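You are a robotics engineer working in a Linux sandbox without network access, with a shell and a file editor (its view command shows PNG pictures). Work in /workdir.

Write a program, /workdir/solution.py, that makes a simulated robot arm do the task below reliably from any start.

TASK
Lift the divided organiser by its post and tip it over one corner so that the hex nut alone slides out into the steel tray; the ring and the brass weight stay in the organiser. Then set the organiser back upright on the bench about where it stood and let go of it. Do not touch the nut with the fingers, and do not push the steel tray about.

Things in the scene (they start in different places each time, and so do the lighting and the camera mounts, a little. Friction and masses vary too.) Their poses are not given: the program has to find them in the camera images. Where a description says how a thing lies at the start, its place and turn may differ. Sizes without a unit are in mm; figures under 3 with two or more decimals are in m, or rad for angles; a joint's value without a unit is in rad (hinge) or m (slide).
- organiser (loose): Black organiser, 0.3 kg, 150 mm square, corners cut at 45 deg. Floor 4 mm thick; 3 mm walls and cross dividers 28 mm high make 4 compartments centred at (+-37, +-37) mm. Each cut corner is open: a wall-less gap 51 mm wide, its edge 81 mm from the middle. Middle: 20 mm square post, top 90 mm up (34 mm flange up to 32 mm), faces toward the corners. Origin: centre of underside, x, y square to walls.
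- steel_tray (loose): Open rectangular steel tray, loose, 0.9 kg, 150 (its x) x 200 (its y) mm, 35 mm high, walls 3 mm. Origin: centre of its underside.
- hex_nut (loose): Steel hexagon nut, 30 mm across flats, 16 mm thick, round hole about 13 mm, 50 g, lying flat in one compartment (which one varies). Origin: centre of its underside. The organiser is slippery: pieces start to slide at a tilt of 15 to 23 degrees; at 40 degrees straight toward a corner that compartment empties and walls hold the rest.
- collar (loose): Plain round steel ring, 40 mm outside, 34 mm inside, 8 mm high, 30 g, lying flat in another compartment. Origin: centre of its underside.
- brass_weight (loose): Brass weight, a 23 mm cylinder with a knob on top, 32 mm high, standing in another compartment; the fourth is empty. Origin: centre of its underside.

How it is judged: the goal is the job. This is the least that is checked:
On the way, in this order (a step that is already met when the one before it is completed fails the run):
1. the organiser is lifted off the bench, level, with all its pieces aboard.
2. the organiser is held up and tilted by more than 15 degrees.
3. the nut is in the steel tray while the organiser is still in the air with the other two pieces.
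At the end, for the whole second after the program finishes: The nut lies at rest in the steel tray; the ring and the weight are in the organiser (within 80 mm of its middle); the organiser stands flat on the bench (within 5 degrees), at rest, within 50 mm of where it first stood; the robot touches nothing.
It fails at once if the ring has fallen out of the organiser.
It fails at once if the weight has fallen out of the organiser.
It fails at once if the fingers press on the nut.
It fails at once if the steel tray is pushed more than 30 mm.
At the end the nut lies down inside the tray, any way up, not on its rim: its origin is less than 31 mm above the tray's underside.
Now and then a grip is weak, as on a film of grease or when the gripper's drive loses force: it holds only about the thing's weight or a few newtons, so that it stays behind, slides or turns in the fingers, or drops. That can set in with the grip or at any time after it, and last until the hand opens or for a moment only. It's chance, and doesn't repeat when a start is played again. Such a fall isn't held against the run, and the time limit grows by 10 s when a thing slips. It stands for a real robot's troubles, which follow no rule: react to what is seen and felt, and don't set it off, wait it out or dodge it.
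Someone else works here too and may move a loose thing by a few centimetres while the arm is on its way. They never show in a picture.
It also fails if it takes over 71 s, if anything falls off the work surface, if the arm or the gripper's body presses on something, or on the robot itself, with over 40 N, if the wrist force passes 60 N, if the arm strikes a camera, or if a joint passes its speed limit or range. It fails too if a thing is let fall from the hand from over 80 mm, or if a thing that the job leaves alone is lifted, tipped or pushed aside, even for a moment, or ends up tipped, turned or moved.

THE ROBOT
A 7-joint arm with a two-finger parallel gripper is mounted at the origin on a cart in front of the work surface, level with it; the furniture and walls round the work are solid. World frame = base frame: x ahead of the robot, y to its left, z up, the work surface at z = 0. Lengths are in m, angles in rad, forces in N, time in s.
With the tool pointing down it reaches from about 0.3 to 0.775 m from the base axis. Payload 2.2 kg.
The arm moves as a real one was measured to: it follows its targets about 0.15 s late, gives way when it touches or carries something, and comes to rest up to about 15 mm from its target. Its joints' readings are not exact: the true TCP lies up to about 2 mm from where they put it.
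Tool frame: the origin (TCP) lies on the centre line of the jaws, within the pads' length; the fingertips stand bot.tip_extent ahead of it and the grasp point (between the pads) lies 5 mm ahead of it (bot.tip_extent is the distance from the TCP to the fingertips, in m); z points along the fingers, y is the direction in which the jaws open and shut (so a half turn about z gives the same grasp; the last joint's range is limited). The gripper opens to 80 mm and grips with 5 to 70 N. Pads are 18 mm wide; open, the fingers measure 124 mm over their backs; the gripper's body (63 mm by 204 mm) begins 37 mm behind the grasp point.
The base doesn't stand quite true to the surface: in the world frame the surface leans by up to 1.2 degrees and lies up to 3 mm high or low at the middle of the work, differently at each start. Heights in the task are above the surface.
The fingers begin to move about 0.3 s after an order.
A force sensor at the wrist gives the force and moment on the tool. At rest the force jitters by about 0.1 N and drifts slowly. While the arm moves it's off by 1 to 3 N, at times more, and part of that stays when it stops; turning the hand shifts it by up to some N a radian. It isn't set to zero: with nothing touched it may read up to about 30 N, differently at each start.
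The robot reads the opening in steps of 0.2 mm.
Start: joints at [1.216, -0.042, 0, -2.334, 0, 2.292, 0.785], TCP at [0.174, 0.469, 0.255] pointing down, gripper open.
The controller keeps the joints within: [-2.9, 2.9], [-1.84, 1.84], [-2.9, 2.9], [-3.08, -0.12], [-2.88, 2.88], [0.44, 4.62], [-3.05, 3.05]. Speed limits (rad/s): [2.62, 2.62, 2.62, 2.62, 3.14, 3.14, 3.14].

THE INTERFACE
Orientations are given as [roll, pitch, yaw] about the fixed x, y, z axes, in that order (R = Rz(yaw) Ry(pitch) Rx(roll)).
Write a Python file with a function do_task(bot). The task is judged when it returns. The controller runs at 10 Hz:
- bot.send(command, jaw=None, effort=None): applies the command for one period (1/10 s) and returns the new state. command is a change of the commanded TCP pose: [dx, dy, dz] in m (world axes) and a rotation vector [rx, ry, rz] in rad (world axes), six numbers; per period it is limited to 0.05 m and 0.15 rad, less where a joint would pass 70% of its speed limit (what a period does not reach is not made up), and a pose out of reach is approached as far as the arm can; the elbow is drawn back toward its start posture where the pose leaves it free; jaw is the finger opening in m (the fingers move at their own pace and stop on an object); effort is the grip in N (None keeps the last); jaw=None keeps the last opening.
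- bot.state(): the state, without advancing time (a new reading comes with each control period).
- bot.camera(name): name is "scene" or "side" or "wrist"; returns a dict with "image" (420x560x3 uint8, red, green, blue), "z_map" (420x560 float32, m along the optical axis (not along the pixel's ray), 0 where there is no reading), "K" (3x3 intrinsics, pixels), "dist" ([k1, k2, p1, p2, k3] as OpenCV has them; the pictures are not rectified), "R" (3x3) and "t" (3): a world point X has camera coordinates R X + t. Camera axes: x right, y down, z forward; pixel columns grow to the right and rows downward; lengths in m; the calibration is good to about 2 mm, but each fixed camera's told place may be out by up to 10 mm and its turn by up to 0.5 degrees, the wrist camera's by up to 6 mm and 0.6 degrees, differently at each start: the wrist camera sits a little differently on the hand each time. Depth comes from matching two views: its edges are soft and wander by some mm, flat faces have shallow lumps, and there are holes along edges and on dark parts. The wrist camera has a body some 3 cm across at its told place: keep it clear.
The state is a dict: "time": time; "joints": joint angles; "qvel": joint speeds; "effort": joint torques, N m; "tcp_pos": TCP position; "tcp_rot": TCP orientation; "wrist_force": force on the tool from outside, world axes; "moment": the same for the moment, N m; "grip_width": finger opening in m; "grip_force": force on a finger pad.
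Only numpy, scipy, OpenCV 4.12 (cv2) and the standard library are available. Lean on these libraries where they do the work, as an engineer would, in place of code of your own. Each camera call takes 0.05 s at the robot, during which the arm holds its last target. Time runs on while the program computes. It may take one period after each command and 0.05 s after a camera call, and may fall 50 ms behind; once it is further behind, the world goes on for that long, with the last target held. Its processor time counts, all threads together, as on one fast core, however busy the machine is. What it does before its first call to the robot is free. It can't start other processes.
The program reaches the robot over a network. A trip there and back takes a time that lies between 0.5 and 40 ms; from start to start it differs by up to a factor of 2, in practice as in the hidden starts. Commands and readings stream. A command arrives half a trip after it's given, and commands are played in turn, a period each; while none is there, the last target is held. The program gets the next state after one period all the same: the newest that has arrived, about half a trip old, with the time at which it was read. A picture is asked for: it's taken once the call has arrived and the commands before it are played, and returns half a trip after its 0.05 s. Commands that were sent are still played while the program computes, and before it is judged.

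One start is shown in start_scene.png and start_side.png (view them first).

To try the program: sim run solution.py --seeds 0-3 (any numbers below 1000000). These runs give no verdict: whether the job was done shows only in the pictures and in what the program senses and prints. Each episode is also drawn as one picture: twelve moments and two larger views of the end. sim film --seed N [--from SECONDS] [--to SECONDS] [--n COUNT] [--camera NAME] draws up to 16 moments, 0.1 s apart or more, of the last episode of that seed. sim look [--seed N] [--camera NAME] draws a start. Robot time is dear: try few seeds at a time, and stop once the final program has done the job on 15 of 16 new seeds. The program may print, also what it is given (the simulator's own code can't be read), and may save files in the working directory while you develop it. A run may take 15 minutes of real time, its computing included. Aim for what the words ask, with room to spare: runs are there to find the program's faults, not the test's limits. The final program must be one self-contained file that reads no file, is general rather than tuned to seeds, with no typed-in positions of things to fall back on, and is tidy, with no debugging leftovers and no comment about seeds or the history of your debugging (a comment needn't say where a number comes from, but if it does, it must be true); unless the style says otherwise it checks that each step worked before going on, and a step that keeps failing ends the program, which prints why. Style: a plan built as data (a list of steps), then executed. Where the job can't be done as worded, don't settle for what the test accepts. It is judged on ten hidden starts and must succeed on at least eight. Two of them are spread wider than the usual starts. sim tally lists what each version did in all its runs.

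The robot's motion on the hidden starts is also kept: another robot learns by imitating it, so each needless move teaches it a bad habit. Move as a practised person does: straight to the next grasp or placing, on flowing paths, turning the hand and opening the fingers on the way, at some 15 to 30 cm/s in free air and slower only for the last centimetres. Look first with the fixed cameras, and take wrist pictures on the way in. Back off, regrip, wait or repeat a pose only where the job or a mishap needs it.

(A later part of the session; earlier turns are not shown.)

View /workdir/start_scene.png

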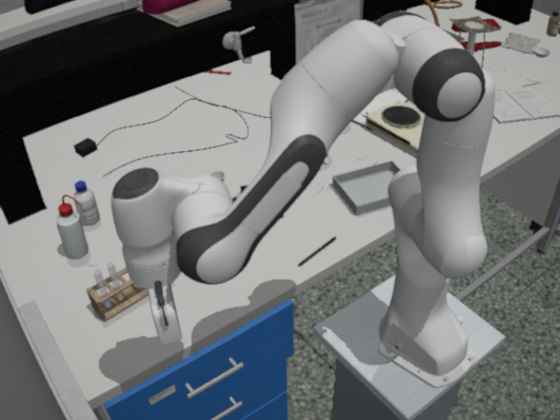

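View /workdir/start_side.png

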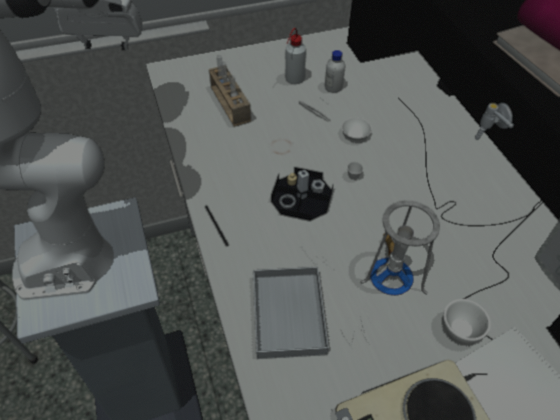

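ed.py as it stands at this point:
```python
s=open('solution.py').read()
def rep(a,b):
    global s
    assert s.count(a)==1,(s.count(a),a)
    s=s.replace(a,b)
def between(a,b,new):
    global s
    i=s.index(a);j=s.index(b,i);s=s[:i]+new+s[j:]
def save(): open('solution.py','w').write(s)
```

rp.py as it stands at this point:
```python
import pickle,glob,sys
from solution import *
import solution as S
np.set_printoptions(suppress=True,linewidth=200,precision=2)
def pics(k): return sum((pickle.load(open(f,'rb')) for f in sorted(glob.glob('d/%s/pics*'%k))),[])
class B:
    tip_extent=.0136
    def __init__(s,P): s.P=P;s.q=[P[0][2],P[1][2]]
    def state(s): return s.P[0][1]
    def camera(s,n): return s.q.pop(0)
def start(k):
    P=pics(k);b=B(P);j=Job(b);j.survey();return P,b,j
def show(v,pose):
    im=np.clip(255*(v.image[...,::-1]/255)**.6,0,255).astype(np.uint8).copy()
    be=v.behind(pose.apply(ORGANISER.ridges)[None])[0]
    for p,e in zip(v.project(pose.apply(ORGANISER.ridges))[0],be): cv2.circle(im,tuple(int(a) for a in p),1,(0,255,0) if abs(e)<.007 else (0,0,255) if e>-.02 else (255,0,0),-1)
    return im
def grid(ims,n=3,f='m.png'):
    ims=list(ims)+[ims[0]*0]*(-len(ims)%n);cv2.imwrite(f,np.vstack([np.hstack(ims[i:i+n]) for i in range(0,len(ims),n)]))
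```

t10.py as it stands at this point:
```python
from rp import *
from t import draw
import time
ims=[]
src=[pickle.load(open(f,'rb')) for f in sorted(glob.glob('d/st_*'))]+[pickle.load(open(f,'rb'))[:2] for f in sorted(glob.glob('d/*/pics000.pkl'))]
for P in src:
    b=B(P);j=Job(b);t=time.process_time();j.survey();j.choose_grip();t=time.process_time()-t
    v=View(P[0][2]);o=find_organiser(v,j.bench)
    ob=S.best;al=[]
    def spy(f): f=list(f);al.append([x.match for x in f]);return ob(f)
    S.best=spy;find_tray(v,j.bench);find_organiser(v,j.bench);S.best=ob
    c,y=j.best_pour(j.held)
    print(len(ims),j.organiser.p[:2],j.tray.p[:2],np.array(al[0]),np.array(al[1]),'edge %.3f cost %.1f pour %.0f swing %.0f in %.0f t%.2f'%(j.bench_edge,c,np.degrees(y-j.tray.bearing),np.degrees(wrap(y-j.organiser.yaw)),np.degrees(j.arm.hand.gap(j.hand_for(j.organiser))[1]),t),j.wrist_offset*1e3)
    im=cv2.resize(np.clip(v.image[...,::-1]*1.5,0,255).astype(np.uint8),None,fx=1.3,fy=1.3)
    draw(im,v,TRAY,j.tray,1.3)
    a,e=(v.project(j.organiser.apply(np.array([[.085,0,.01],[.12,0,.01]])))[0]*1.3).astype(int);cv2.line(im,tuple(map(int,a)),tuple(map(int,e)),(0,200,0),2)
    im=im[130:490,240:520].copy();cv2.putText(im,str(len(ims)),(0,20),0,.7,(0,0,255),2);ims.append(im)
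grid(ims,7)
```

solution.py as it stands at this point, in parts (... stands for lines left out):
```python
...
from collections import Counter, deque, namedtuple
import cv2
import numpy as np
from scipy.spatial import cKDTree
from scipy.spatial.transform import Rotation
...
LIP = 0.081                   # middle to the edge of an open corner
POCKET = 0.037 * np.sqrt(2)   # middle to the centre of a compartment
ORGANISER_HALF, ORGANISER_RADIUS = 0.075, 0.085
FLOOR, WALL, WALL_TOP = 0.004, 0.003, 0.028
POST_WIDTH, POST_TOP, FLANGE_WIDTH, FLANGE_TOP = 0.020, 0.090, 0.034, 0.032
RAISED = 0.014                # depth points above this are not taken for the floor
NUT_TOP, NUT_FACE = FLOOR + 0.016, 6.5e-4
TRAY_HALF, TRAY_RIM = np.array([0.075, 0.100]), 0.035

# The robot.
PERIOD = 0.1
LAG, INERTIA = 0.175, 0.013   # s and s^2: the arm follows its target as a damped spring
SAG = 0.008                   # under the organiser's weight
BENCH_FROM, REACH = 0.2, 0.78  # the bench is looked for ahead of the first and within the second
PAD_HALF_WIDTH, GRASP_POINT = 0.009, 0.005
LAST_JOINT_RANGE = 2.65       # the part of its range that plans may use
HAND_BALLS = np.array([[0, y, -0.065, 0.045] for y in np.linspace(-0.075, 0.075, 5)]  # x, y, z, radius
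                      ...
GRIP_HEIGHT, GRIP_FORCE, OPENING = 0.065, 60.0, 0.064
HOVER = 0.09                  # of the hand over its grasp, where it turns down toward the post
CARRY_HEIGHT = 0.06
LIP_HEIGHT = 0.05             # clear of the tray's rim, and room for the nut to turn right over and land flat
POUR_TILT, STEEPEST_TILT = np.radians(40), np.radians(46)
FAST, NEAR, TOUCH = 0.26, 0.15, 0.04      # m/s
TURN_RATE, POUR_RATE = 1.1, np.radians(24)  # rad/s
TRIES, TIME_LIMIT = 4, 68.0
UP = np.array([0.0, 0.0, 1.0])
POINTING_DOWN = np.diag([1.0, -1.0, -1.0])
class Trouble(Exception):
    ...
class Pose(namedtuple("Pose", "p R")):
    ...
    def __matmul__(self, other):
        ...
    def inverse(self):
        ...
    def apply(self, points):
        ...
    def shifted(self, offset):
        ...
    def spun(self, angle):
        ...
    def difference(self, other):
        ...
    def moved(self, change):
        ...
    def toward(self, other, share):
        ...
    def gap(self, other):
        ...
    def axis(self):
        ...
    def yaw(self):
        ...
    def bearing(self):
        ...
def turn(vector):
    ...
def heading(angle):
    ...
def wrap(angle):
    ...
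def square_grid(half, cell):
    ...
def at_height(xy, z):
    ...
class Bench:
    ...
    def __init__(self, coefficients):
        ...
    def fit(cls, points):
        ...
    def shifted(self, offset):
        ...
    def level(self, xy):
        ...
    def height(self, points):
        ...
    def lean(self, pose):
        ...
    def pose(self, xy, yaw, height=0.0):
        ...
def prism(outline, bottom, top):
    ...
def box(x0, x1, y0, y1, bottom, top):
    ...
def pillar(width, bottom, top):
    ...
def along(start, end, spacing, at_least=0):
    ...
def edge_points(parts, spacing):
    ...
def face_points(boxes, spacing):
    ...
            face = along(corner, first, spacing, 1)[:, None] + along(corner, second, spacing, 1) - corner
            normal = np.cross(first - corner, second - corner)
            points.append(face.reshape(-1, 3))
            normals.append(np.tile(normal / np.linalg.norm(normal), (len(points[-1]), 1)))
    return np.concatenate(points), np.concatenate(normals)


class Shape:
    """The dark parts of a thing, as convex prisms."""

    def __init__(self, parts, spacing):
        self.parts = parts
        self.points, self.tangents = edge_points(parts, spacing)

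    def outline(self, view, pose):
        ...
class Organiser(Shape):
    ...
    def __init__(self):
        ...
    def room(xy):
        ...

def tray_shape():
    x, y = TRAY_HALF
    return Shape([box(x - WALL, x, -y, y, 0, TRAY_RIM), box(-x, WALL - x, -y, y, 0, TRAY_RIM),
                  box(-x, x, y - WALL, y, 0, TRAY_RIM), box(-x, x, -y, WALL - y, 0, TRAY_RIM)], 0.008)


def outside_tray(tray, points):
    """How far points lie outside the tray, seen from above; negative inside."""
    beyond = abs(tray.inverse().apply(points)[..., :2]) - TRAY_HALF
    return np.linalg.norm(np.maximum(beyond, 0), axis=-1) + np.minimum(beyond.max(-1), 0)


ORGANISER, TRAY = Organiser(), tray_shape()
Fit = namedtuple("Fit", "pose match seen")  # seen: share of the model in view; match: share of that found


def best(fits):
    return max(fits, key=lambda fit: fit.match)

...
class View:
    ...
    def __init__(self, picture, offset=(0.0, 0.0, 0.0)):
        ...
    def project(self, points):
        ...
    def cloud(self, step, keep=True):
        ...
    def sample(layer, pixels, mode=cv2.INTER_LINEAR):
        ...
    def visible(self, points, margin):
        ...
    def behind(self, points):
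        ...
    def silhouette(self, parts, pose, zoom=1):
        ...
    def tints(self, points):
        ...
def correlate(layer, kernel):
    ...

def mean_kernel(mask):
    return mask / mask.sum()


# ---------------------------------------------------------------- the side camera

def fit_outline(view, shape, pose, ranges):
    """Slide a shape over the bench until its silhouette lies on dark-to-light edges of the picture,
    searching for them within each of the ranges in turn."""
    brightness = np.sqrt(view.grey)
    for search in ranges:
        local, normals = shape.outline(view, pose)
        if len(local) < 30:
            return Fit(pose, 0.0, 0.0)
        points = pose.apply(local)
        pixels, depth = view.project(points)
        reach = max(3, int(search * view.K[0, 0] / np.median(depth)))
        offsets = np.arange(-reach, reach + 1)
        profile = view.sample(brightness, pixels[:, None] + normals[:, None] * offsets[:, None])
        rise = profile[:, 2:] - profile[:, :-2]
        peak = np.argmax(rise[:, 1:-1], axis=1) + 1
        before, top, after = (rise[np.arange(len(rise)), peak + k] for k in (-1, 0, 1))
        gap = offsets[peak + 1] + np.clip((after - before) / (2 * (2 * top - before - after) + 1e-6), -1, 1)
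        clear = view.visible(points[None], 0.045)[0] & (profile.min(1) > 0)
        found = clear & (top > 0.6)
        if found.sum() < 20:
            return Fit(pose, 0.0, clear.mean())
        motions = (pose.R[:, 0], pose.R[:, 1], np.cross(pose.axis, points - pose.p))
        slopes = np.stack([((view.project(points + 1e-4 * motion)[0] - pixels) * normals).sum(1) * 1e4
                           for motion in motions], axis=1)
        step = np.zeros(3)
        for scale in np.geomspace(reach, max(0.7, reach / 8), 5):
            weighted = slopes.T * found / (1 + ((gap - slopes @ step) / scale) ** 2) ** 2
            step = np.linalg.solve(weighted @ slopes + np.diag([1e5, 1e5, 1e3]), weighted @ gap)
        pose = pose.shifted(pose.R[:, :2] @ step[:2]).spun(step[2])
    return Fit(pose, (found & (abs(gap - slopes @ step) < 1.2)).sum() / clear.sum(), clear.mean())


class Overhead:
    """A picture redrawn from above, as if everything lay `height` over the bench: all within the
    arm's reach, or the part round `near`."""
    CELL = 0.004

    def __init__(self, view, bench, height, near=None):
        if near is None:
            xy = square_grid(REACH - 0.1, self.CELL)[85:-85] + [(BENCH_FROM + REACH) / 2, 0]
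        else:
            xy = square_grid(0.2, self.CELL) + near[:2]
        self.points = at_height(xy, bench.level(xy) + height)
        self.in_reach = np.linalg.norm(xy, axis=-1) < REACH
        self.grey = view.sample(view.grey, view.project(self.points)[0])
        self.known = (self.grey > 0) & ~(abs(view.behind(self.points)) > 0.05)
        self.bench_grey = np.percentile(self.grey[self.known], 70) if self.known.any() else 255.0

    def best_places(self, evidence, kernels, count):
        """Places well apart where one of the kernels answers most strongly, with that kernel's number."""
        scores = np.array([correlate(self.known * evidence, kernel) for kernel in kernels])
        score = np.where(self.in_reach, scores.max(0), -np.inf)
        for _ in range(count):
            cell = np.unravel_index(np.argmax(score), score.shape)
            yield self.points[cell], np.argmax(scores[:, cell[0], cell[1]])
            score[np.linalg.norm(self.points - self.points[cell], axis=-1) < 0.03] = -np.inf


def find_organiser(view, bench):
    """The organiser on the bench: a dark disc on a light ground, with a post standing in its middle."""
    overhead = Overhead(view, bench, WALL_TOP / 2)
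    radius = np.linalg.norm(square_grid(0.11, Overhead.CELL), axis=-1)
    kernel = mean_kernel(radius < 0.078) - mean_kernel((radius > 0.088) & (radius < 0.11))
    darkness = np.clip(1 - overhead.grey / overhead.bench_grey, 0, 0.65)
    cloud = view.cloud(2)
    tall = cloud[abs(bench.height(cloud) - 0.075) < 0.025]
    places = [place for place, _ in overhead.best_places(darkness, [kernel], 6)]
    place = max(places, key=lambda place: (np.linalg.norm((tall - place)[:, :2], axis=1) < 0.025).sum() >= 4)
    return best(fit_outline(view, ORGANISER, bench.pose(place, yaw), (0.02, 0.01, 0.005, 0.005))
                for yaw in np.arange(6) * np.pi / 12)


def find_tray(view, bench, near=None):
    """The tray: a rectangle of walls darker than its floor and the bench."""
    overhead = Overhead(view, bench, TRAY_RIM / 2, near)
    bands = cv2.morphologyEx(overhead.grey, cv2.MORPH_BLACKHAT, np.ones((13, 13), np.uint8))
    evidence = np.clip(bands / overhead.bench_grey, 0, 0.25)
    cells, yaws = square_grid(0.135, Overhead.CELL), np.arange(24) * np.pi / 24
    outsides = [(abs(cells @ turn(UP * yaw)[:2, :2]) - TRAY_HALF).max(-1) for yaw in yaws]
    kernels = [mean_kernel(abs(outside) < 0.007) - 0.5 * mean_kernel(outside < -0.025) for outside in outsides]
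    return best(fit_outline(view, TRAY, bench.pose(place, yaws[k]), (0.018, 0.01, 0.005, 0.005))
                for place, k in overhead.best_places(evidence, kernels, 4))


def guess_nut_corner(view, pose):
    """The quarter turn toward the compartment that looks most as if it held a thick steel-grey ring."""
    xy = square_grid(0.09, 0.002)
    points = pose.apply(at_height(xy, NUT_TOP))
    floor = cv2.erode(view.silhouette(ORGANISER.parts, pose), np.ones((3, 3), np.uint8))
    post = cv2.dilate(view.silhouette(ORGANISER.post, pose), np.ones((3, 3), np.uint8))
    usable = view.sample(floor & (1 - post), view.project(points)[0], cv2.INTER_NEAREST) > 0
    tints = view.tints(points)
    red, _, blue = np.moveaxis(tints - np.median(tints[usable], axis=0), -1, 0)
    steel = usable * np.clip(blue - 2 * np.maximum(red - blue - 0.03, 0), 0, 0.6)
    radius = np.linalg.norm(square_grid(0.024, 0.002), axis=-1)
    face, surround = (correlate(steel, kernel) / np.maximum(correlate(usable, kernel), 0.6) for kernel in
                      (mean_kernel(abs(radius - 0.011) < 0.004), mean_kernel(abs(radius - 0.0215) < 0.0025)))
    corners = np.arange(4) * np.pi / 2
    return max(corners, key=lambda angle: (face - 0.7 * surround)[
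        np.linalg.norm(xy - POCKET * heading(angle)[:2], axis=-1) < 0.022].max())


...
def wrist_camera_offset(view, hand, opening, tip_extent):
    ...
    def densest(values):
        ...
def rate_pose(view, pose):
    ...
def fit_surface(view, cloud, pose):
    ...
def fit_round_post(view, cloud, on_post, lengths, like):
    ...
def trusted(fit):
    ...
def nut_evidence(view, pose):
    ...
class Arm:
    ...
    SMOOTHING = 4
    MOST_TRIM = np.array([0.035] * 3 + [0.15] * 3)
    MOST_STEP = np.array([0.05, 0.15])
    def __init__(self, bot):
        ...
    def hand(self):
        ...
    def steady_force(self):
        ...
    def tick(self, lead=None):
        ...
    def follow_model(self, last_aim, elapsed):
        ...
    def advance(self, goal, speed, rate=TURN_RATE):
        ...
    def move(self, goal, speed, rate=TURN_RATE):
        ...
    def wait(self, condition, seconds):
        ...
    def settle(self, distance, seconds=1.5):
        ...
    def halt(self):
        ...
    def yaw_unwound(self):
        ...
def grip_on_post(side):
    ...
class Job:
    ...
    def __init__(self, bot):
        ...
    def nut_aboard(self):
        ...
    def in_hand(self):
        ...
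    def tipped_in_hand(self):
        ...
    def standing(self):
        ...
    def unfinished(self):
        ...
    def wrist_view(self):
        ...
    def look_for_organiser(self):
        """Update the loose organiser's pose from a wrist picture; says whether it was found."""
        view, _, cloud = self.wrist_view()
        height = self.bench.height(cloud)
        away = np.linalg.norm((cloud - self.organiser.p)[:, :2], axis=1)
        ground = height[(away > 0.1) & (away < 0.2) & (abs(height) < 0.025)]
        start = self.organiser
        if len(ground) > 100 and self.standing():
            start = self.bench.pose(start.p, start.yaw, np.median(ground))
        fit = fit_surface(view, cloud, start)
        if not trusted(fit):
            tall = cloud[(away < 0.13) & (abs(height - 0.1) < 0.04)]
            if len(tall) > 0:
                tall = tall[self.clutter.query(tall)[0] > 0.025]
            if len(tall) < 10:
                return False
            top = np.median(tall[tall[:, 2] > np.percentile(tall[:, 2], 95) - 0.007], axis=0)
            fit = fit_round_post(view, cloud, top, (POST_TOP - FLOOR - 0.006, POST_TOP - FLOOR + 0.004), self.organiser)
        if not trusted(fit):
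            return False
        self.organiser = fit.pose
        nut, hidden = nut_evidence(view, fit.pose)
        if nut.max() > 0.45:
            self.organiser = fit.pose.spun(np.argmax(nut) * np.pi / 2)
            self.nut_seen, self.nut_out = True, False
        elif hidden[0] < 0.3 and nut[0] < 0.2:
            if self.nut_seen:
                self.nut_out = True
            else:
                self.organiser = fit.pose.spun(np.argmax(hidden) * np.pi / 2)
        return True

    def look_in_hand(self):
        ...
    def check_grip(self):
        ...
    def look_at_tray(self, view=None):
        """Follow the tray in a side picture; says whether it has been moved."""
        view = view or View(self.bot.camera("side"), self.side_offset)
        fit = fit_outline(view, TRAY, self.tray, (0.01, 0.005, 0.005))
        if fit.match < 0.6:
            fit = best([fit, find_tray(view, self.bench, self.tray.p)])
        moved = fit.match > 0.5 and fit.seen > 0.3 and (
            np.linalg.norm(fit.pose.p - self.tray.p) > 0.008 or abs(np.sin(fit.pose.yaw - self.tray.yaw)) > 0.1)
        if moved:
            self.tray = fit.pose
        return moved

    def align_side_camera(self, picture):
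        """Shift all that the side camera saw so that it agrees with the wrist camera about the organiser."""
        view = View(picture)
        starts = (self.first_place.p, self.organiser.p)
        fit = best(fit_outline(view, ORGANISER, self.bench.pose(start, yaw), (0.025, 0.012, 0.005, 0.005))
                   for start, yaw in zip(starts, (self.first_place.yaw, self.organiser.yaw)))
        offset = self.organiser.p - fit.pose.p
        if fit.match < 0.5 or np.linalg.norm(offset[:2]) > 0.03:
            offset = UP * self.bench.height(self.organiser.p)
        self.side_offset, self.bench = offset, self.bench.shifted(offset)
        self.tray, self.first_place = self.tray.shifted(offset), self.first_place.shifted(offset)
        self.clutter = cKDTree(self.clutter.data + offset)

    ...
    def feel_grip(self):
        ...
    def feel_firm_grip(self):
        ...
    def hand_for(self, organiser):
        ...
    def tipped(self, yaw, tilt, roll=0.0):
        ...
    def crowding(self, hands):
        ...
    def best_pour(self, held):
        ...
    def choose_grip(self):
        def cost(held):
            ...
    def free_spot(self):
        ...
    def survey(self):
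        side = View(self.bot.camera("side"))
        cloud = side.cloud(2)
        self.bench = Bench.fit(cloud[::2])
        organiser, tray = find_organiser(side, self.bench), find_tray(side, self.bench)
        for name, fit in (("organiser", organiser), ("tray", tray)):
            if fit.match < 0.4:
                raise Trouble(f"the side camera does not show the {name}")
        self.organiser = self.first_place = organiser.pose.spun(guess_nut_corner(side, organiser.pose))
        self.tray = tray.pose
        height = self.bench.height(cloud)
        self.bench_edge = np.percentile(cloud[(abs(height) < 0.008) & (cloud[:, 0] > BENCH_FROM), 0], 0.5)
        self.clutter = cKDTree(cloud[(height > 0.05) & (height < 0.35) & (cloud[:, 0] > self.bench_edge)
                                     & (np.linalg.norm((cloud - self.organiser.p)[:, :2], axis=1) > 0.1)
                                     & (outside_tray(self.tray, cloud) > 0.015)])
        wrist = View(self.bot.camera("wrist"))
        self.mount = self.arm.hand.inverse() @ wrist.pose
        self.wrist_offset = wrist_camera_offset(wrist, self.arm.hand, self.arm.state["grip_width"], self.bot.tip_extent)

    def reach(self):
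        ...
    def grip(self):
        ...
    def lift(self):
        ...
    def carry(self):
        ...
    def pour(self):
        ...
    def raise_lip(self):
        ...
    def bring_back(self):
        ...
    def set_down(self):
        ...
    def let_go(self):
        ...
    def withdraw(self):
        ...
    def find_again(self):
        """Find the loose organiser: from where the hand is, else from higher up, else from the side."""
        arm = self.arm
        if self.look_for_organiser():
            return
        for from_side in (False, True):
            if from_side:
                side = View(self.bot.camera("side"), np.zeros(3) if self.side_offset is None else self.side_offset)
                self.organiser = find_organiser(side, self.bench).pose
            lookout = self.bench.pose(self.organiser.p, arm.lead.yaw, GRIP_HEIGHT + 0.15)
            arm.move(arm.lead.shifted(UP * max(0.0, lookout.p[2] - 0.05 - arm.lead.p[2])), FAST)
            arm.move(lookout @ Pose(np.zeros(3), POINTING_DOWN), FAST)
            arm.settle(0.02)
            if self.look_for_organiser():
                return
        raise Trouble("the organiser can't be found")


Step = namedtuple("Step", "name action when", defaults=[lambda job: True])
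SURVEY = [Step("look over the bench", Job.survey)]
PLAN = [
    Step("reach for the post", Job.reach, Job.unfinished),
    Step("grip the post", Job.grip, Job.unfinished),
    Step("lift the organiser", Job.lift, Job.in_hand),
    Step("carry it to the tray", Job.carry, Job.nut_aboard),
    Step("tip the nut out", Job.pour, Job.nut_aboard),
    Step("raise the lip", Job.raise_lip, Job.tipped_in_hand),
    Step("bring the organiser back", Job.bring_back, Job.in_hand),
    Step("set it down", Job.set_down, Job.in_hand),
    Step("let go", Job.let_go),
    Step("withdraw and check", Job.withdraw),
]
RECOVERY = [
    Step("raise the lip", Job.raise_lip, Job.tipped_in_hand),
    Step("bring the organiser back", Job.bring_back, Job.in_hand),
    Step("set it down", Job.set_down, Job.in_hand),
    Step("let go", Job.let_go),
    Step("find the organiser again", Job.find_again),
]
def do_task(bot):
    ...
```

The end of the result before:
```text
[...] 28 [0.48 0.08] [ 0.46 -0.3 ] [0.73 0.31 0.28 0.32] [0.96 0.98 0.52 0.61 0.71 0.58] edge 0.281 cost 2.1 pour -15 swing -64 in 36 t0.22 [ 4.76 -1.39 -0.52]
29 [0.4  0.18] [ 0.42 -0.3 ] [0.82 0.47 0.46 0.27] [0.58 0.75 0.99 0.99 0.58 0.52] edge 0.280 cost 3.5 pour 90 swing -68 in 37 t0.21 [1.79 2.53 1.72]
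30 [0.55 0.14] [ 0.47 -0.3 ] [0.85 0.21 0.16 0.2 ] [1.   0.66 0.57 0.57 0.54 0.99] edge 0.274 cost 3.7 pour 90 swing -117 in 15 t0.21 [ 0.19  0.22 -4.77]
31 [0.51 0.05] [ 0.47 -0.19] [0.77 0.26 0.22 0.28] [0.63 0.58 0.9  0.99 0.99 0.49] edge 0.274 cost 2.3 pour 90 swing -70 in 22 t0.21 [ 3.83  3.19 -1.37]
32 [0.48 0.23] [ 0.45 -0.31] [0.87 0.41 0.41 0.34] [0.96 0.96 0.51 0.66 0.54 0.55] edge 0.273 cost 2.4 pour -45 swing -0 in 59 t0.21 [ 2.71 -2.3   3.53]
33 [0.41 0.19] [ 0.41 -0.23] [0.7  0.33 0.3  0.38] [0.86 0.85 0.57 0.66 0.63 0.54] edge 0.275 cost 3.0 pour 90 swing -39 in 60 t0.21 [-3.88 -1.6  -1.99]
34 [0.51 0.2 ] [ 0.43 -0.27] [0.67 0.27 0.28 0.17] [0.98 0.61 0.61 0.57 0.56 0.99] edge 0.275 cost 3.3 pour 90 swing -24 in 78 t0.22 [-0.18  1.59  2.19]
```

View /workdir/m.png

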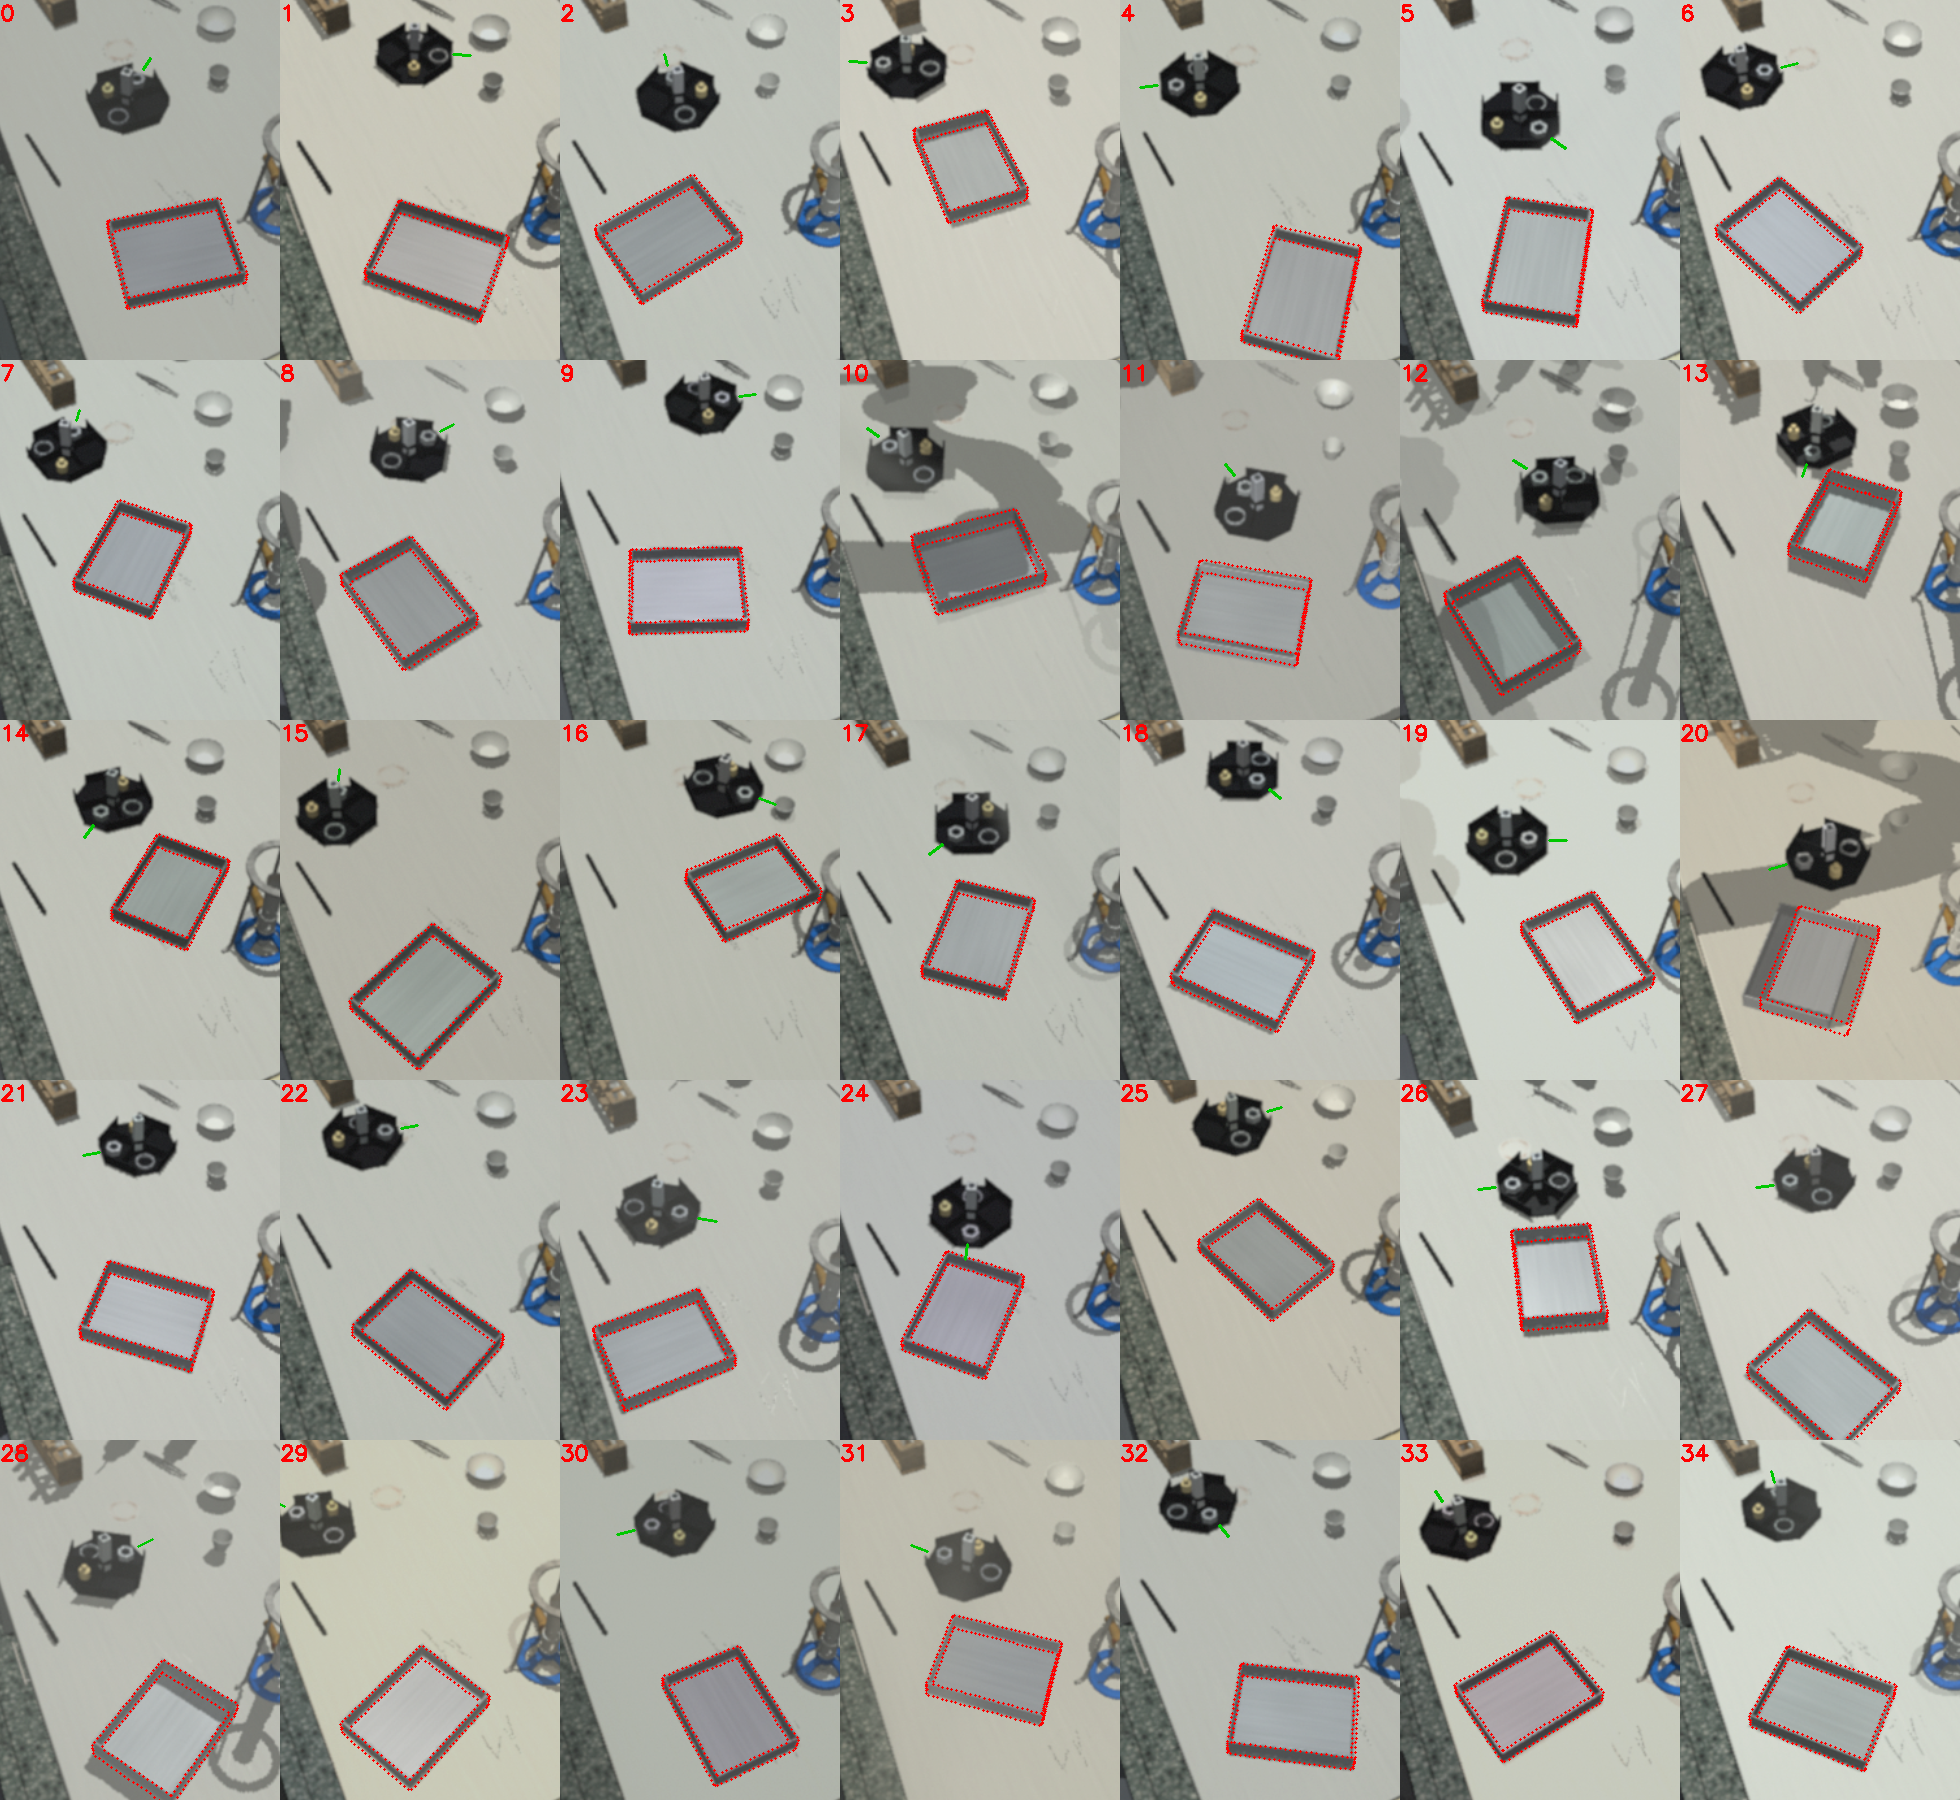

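```bash
cd /workdir; cp solution.py old.py; python3 - <<'E'
from ed import *
between('class Overhead:','def find_organiser','''class Overhead:
    """A picture redrawn from above, as if everything lay `height` over the bench: all within the
    arm's reach, or the part round `near`."""
    CELL = 0.004

    def __init__(self, view, bench, height, near=None):
        if near is None:
            xy = square_grid(REACH - 0.1, self.CELL)[85:-85] + [(BENCH_FROM + REACH) / 2, 0]
            self.searched = np.linalg.norm(xy, axis=-1) < REACH
        else:
            xy = square_grid(0.22, self.CELL) + near[:2]
            self.searched = np.linalg.norm(xy - near[:2], axis=-1) < 0.08
        self.points = at_height(xy, bench.level(xy) + height)
        self.grey = view.sample(view.grey, view.project(self.points)[0])
        self.behind = view.behind(self.points)
        self.known = (self.grey > 0) & ~(abs(self.behind) > 0.05)

    def peaks(self, score, count):
        """The cells, well apart, where a score is highest."""
        score = np.where(self.searched, score, -np.inf)
        for _ in range(count):
            cell = np.unravel_index(np.argmax(score), score.shape)
            yield cell
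            score[np.linalg.norm(self.points - self.points[cell], axis=-1) < 0.03] = -np.inf


''')
rep('''    darkness = np.clip(1 - overhead.grey / overhead.bench_grey, 0, 0.65)
''','''    darkness = overhead.known * np.clip(1 - overhead.grey / np.percentile(overhead.grey[overhead.known], 70), 0, 0.65)
''')
rep('[place for place, _ in overhead.best_places(darkness, [kernel], 6)]','[overhead.points[cell] for cell in overhead.peaks(correlate(darkness, kernel), 6)]')
between('def find_tray','def guess_nut_corner','''def tray_kernel(yaw):
    outside = (abs(square_grid(0.15, Overhead.CELL) @ turn(UP * yaw)[:2, :2]) - TRAY_HALF + WALL / 2).max(-1)
    return (mean_kernel(np.exp(-(outside / 0.006) ** 2)) - 0.7 * mean_kernel(abs(outside + 0.035) < 0.015)
            - 0.3 * mean_kernel(abs(outside - 0.022) < 0.006))


TRAY_YAWS = np.arange(30) * np.pi / 30
TRAY_KERNELS = [tray_kernel(yaw) for yaw in TRAY_YAWS]


def find_tray(view, bench, last=None):
    """The tray, by depth: a rectangle of raised walls round a low floor. Returns its pose and how
    strongly it shows; given its `last` pose, by how much more strongly than there."""
    overhead = Overhead(view, bench, 0.024, None if last is None else last.p)
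    raised = overhead.known * np.nan_to_num(np.clip(1 - abs(overhead.behind) / 0.028, 0, 1))
    scores = np.array([correlate(raised, kernel) for kernel in TRAY_KERNELS])
    score = scores.max(0)
    cell, = overhead.peaks(score, 1)
    pose = bench.pose(overhead.points[cell], TRAY_YAWS[np.argmax(scores[:, cell[0], cell[1]])])
    if last is None:
        return pose, score[cell]
    return pose, score[cell] - score[np.linalg.norm((overhead.points - last.p)[..., :2], axis=-1) < 0.007].max()


''')
save()
E
cat > t11.py <<'E'
from rp import *
import old,time
src=[pickle.load(open(f,'rb')) for f in sorted(glob.glob('d/st_*'))]+[pics(f.split('/')[1]) for f in sorted(glob.glob('d/*/pics000.pkl'))]
rng=np.random.default_rng(0)
for i,P in enumerate(src):
    v=View(P[0][2]);b=Bench.fit(v.cloud(3));t=time.process_time();p,s=find_tray(v,b);t=time.process_time()-t
    o=old.find_tray(old.View(P[0][2]),old.Bench(b.coefficients)).pose
    ov=Overhead(v,b,.024);r=ov.known*np.nan_to_num(np.clip(1-abs(ov.behind)/.028,0,1));sc=np.max([correlate(r,k) for k in TRAY_KERNELS],0)
    sec=sc[ov.searched&(np.linalg.norm(ov.points-p.p,axis=-1)>.05)].max()
    print(i,(p.p-o.p)[:2]*1e3,'%.0f s%.2f second %.2f t%.3f'%(np.degrees(wrap(2*(p.yaw-o.yaw))/2),s,sec,t),end=' ')
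    for n,st,c in P[2:-2]:
        if n=='side':
            v=View(c);t=time.process_time();q,g=find_tray(v,b,p);t=time.process_time()-t;q2,g2=find_tray(v,b,p.shifted(heading(rng.uniform(0,7))*.025))
            print('| %.0f g%.2f ; %.0f g%.2f t%.3f'%(1e3*np.linalg.norm(q.p-p.p),g,1e3*np.linalg.norm(q2.p-p.p),g2,t),end='')
    print()
E
OMP_NUM_THREADS=1 python3 t11.py
```

```text
0 [0.96 4.08] -3 s0.49 second 0.23 t0.080 
1 [3.61 3.37] 1 s0.49 second 0.24 t0.071 
2 [-0.07  1.99] 0 s0.56 second 0.29 t0.072 
3 [1.83 4.49] -1 s0.56 second 0.20 t0.074 
4 [ 1.97 -1.41] -2 s0.43 second 0.22 t0.073 
5 [1.37 4.43] 1 s0.42 second 0.19 t0.074 
6 [0.33 3.41] 3 s0.54 second 0.22 t0.073 
7 [ 1.77 -0.27] 2 s0.51 second 0.22 t0.076 
8 [1.23 1.02] 4 s0.50 second 0.17 t0.075 
9 [4.51 0.42] -1 s0.51 second 0.27 t0.074 
10 [0.77 4.34] 2 s0.51 second 0.23 t0.074 
11 [-4.75 -5.23] 2 s0.46 second 0.29 t0.072 
12 [-0.04  4.45] 2 s0.57 second 0.21 t0.071 
13 [-1.41 -0.44] 0 s0.48 second 0.18 t0.071 
14 [1.97 2.99] 0 s0.52 second 0.19 t0.075 
15 [-0.93  6.35] -0 s0.53 second 0.22 t0.073 
16 [0.96 1.62] 4 s0.63 second 0.26 t0.072 
17 [2.18 4.9 ] 3 s0.46 second 0.20 t0.075 
18 [-1.11  4.94] 1 s0.54 second 0.23 t0.074 
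19 [1.52 3.53] -1 s0.56 second 0.22 t0.075 
20 [-26.87  21.08] 2 s0.53 second 0.23 t0.074 
21 [2.06 4.95] 3 s0.47 second 0.30 t0.075 
22 [3.21 2.76] 2 s0.53 second 0.24 t0.075 
23 [4.21 1.97] 2 s0.52 second 0.28 t0.073 
24 [3.68 0.65] -0 s0.49 second 0.20 t0.074 | 0 g0.00 ; 2 g0.34 t0.033| 0 g0.00 ; 0 g0.28 t0.035
25 [2.43 0.74] 4 s0.58 second 0.22 t0.074 | 0 g0.00 ; 1 g0.38 t0.034| 0 g0.00 ; 4 g0.30 t0.033
26 [2.81 1.14] -2 s0.41 second 0.20 t0.076 | 0 g0.00 ; 2 g0.27 t0.035| 0 g0.00 ; 2 g0.10 t0.034
27 [3.57 2.52] 2 s0.55 second 0.23 t0.074 | 4 g0.00 ; 2 g0.37 t0.033| 9 g0.00 ; 5 g0.14 t0.033
28 [1.16 4.02] 1 s0.54 second 0.19 t0.074 | 0 g0.00 ; 1 g0.34 t0.033| 4 g0.00 ; 2 g0.30 t0.035
29 [3.05 3.18] -2 s0.54 second 0.21 t0.074 | 0 g0.00 ; 2 g0.37 t0.033| 0 g0.00 ; 3 g0.34 t0.033| 4 g0.00 ; 1 g0.23 t0.035
30 [0.2  2.32] 2 s0.48 second 0.19 t0.076 | 0 g0.00 ; 2 g0.35 t0.034| 4 g0.00 ; 2 g0.20 t0.033
31 [0.27 3.14] -0 s0.52 second 0.28 t0.075 | 4 g0.00 ; 1 g0.24 t0.033| 4 g0.00 ; 2 g0.22 t0.033| 4 g0.00 ; 3 g0.23 t0.033| 4 g0.00 ; 2 g0.18 t0.033
32 [3.24 3.13] 1 s0.52 second 0.27 t0.073 | 0 g0.00 ; 1 g0.23 t0.034| 0 g0.00 ; 4 g0.38 t0.033
33 [-0.09 -3.45] -2 s0.58 second 0.23 t0.074 | 0 g0.00 ; 3 g0.37 t0.033| 0 g0.00 ; 3 g0.41 t0.033| 4 g0.00 ; 3 g0.27 t0.033
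34 [-2.55  2.78] 1 s0.55 second 0.28 t0.075 | 4 g0.00 ; 4 g0.36 t0.033| 0 g0.00 ; 3 g0.08 t0.032
```

```bash
cd /workdir; python3 - <<'E'
from ed import *
between('class Shape:','def outside_tray','''class Organiser:
    """The organiser's shape: its black parts and their edges for colour pictures, its raised surfaces
    and the tops of its walls for depth pictures."""

    def __init__(self):
        half, end = ORGANISER_HALF, LIP * np.sqrt(2) - ORGANISER_HALF
        quarters = [turn(UP * (k + 0.5) * np.pi / 2) for k in range(4)]
        corners = np.concatenate([np.array([[half, -end, 0], [half, end, 0]]) @ R.T for R in quarters])
        walls = [box(half - WALL, half, -end, end, 0, WALL_TOP) @ R.T for R in quarters]
        walls += [box(FLANGE_WIDTH / 2, half - WALL, -WALL / 2, WALL / 2, FLOOR, WALL_TOP) @ R.T for R in quarters]
        self.parts = [prism(corners[:, :2], 0, FLOOR)] + walls
        self.post = [pillar(POST_WIDTH, FLANGE_TOP, POST_TOP), pillar(FLANGE_WIDTH, FLOOR, FLANGE_TOP)]
        self.edges, self.tangents = edge_points(self.parts, 0.006)
        faces, normals = face_points(walls + self.post, 0.003)
        self.surface, self.normals = faces[faces[:, 2] > RAISED], normals[faces[:, 2] > RAISED]
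        ridge = (normals[:, 2] > 0.5) & (abs(faces[:, 2] - WALL_TOP) < 0.001)
        self.ridges = faces[ridge & (np.hypot(faces[:, 0], faces[:, 1]) > 0.03)]

    @staticmethod
    def room(xy):
        """How far places on the floor are from the nearest wall, flange or open edge."""
        x, y = abs(xy[..., 0]), abs(xy[..., 1])
        return np.min([ORGANISER_HALF - WALL - (x + y) / np.sqrt(2), abs(x - y) / np.sqrt(2) - WALL / 2,
                       np.maximum(x, y) - FLANGE_WIDTH / 2, LIP - np.maximum(x, y)], axis=0)

    def outline(self, view, pose):
        """The edge points that lie on the silhouette, and their outward normals in the picture."""
        zoom = 2
        mask = view.silhouette(self.parts, pose, zoom)
        points = pose.apply(self.edges)
        pixels = view.project(points)[0]
        tangents = view.project(points + 0.001 * self.tangents @ pose.R.T)[0] - pixels
        normals = tangents[:, ::-1] * [1, -1] / (np.linalg.norm(tangents, axis=1, keepdims=True) + 1e-9)
        probes = pixels[:, None] + normals[:, None] * np.array([[0.9], [-0.9]])
        ahead, behind = view.sample(mask, probes * zoom, cv2.INTER_NEAREST).T.astype(int)
        side = behind - ahead
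        return points[side != 0], (normals * side[:, None])[side != 0]


''')
rep('ORGANISER, TRAY = Organiser(), tray_shape()','ORGANISER = Organiser()')
rep('''def fit_outline(view, shape, pose, ranges):
    """Slide a shape over the bench until its silhouette lies on dark-to-light edges of the picture,
    searching for them within each of the ranges in turn."""
    brightness = np.sqrt(view.grey)
    for search in ranges:
        local, normals = shape.outline(view, pose)
        if len(local) < 30:
            return Fit(pose, 0.0, 0.0)
        points = pose.apply(local)
''','''def fit_outline(view, pose):
    """Slide the organiser over the bench until its silhouette lies on dark-to-light edges of the picture."""
    brightness = np.sqrt(view.grey)
    for search in (0.022, 0.011, 0.005, 0.005):
        points, normals = ORGANISER.outline(view, pose)
        if len(points) < 30:
            return Fit(pose, 0.0, 0.0)
''')
between('    return best(fit_outline(view, ORGANISER, bench.pose(place','\n\n\ndef tray_kernel','    return best(fit_outline(view, bench.pose(place, yaw)) for yaw in np.arange(6) * np.pi / 12)')
between('        fit = fit_outline(view, TRAY','    def align_side','''        pose, gain = find_tray(view, self.bench, self.tray)
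        if gain > 0.06:
            self.tray = pose
        return gain > 0.06

''')
between('        starts = (self.first_place.p','        offset = self.organiser.p','''        fit = best(fit_outline(view, self.bench.pose(start.p, start.yaw)) for start in (self.first_place, self.organiser))
''')
between('        organiser, tray = find_organiser','        height = self.bench.height(cloud)\n        self.bench_edge','''        organiser = find_organiser(side, self.bench)
        self.tray, strength = find_tray(side, self.bench)
        if organiser.match < 0.5 or strength < 0.25:
            raise Trouble(f"the side camera does not show the {'organiser' if organiser.match < 0.5 else 'tray'}")
        self.organiser = self.first_place = organiser.pose.spun(guess_nut_corner(side, organiser.pose))
''')
rep('TRAY_HALF, TRAY_RIM = np.array([0.075, 0.100]), 0.035','TRAY_HALF = np.array([0.075, 0.100])')
save()
E
cat > t12.py <<'E'
from rp import *
ims=[]
for f in sorted(glob.glob('d/*/pics000.pkl')):
    P=pics(f.split('/')[1]);v=View(P[0][2]);b=Bench.fit(v.cloud(3));p,s=find_tray(v,b)
    xy=square_grid(.11,.004);pts=p.apply(at_height(xy,.019));sd=[View(c) for n,_,c in P if n=='side']
    B_=[np.nan_to_num(np.clip(1-w.behind(pts)/.02,-.5,1.2)) for w in(sd[0],sd[1],sd[-1])]
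    k=mean_kernel(np.linalg.norm(square_grid(.014,.004),axis=-1)<.014);ins=outside_tray(p,pts)<-.012
    print(f,[correlate(B_[i]-B_[0],k)[ins].max().round(2) for i in(1,2)])
    ims.append(cv2.resize(np.clip(np.hstack([B_[0],B_[2],B_[2]-B_[0]])*200+40,0,255).astype(np.uint8),None,fx=3,fy=3))
grid(ims,3)
E
python3 t12.py
```

View /workdir/m.png

```text
d/042255/pics000.pkl [np.float32(0.27), np.float32(0.66)]
d/045128/pics000.pkl [np.float32(0.46), np.float32(0.65)]
d/076981/pics000.pkl [np.float32(0.36), np.float32(1.15)]
d/101013/pics000.pkl [np.float32(0.26), np.float32(1.05)]
d/114759/pics000.pkl [np.float32(0.3), np.float32(0.68)]
d/562607/pics000.pkl [np.float32(0.36), np.float32(0.69)]
d/663089/pics000.pkl [np.float32(0.33), np.float32(0.73)]
d/792304/pics000.pkl [np.float32(0.74), np.float32(0.26)]
d/803969/pics000.pkl [np.float32(0.18), np.float32(0.61)]
d/812217/pics000.pkl [np.float32(0.22), np.float32(0.55)]
d/823741/pics000.pkl [np.float32(0.46), np.float32(0.89)]
```

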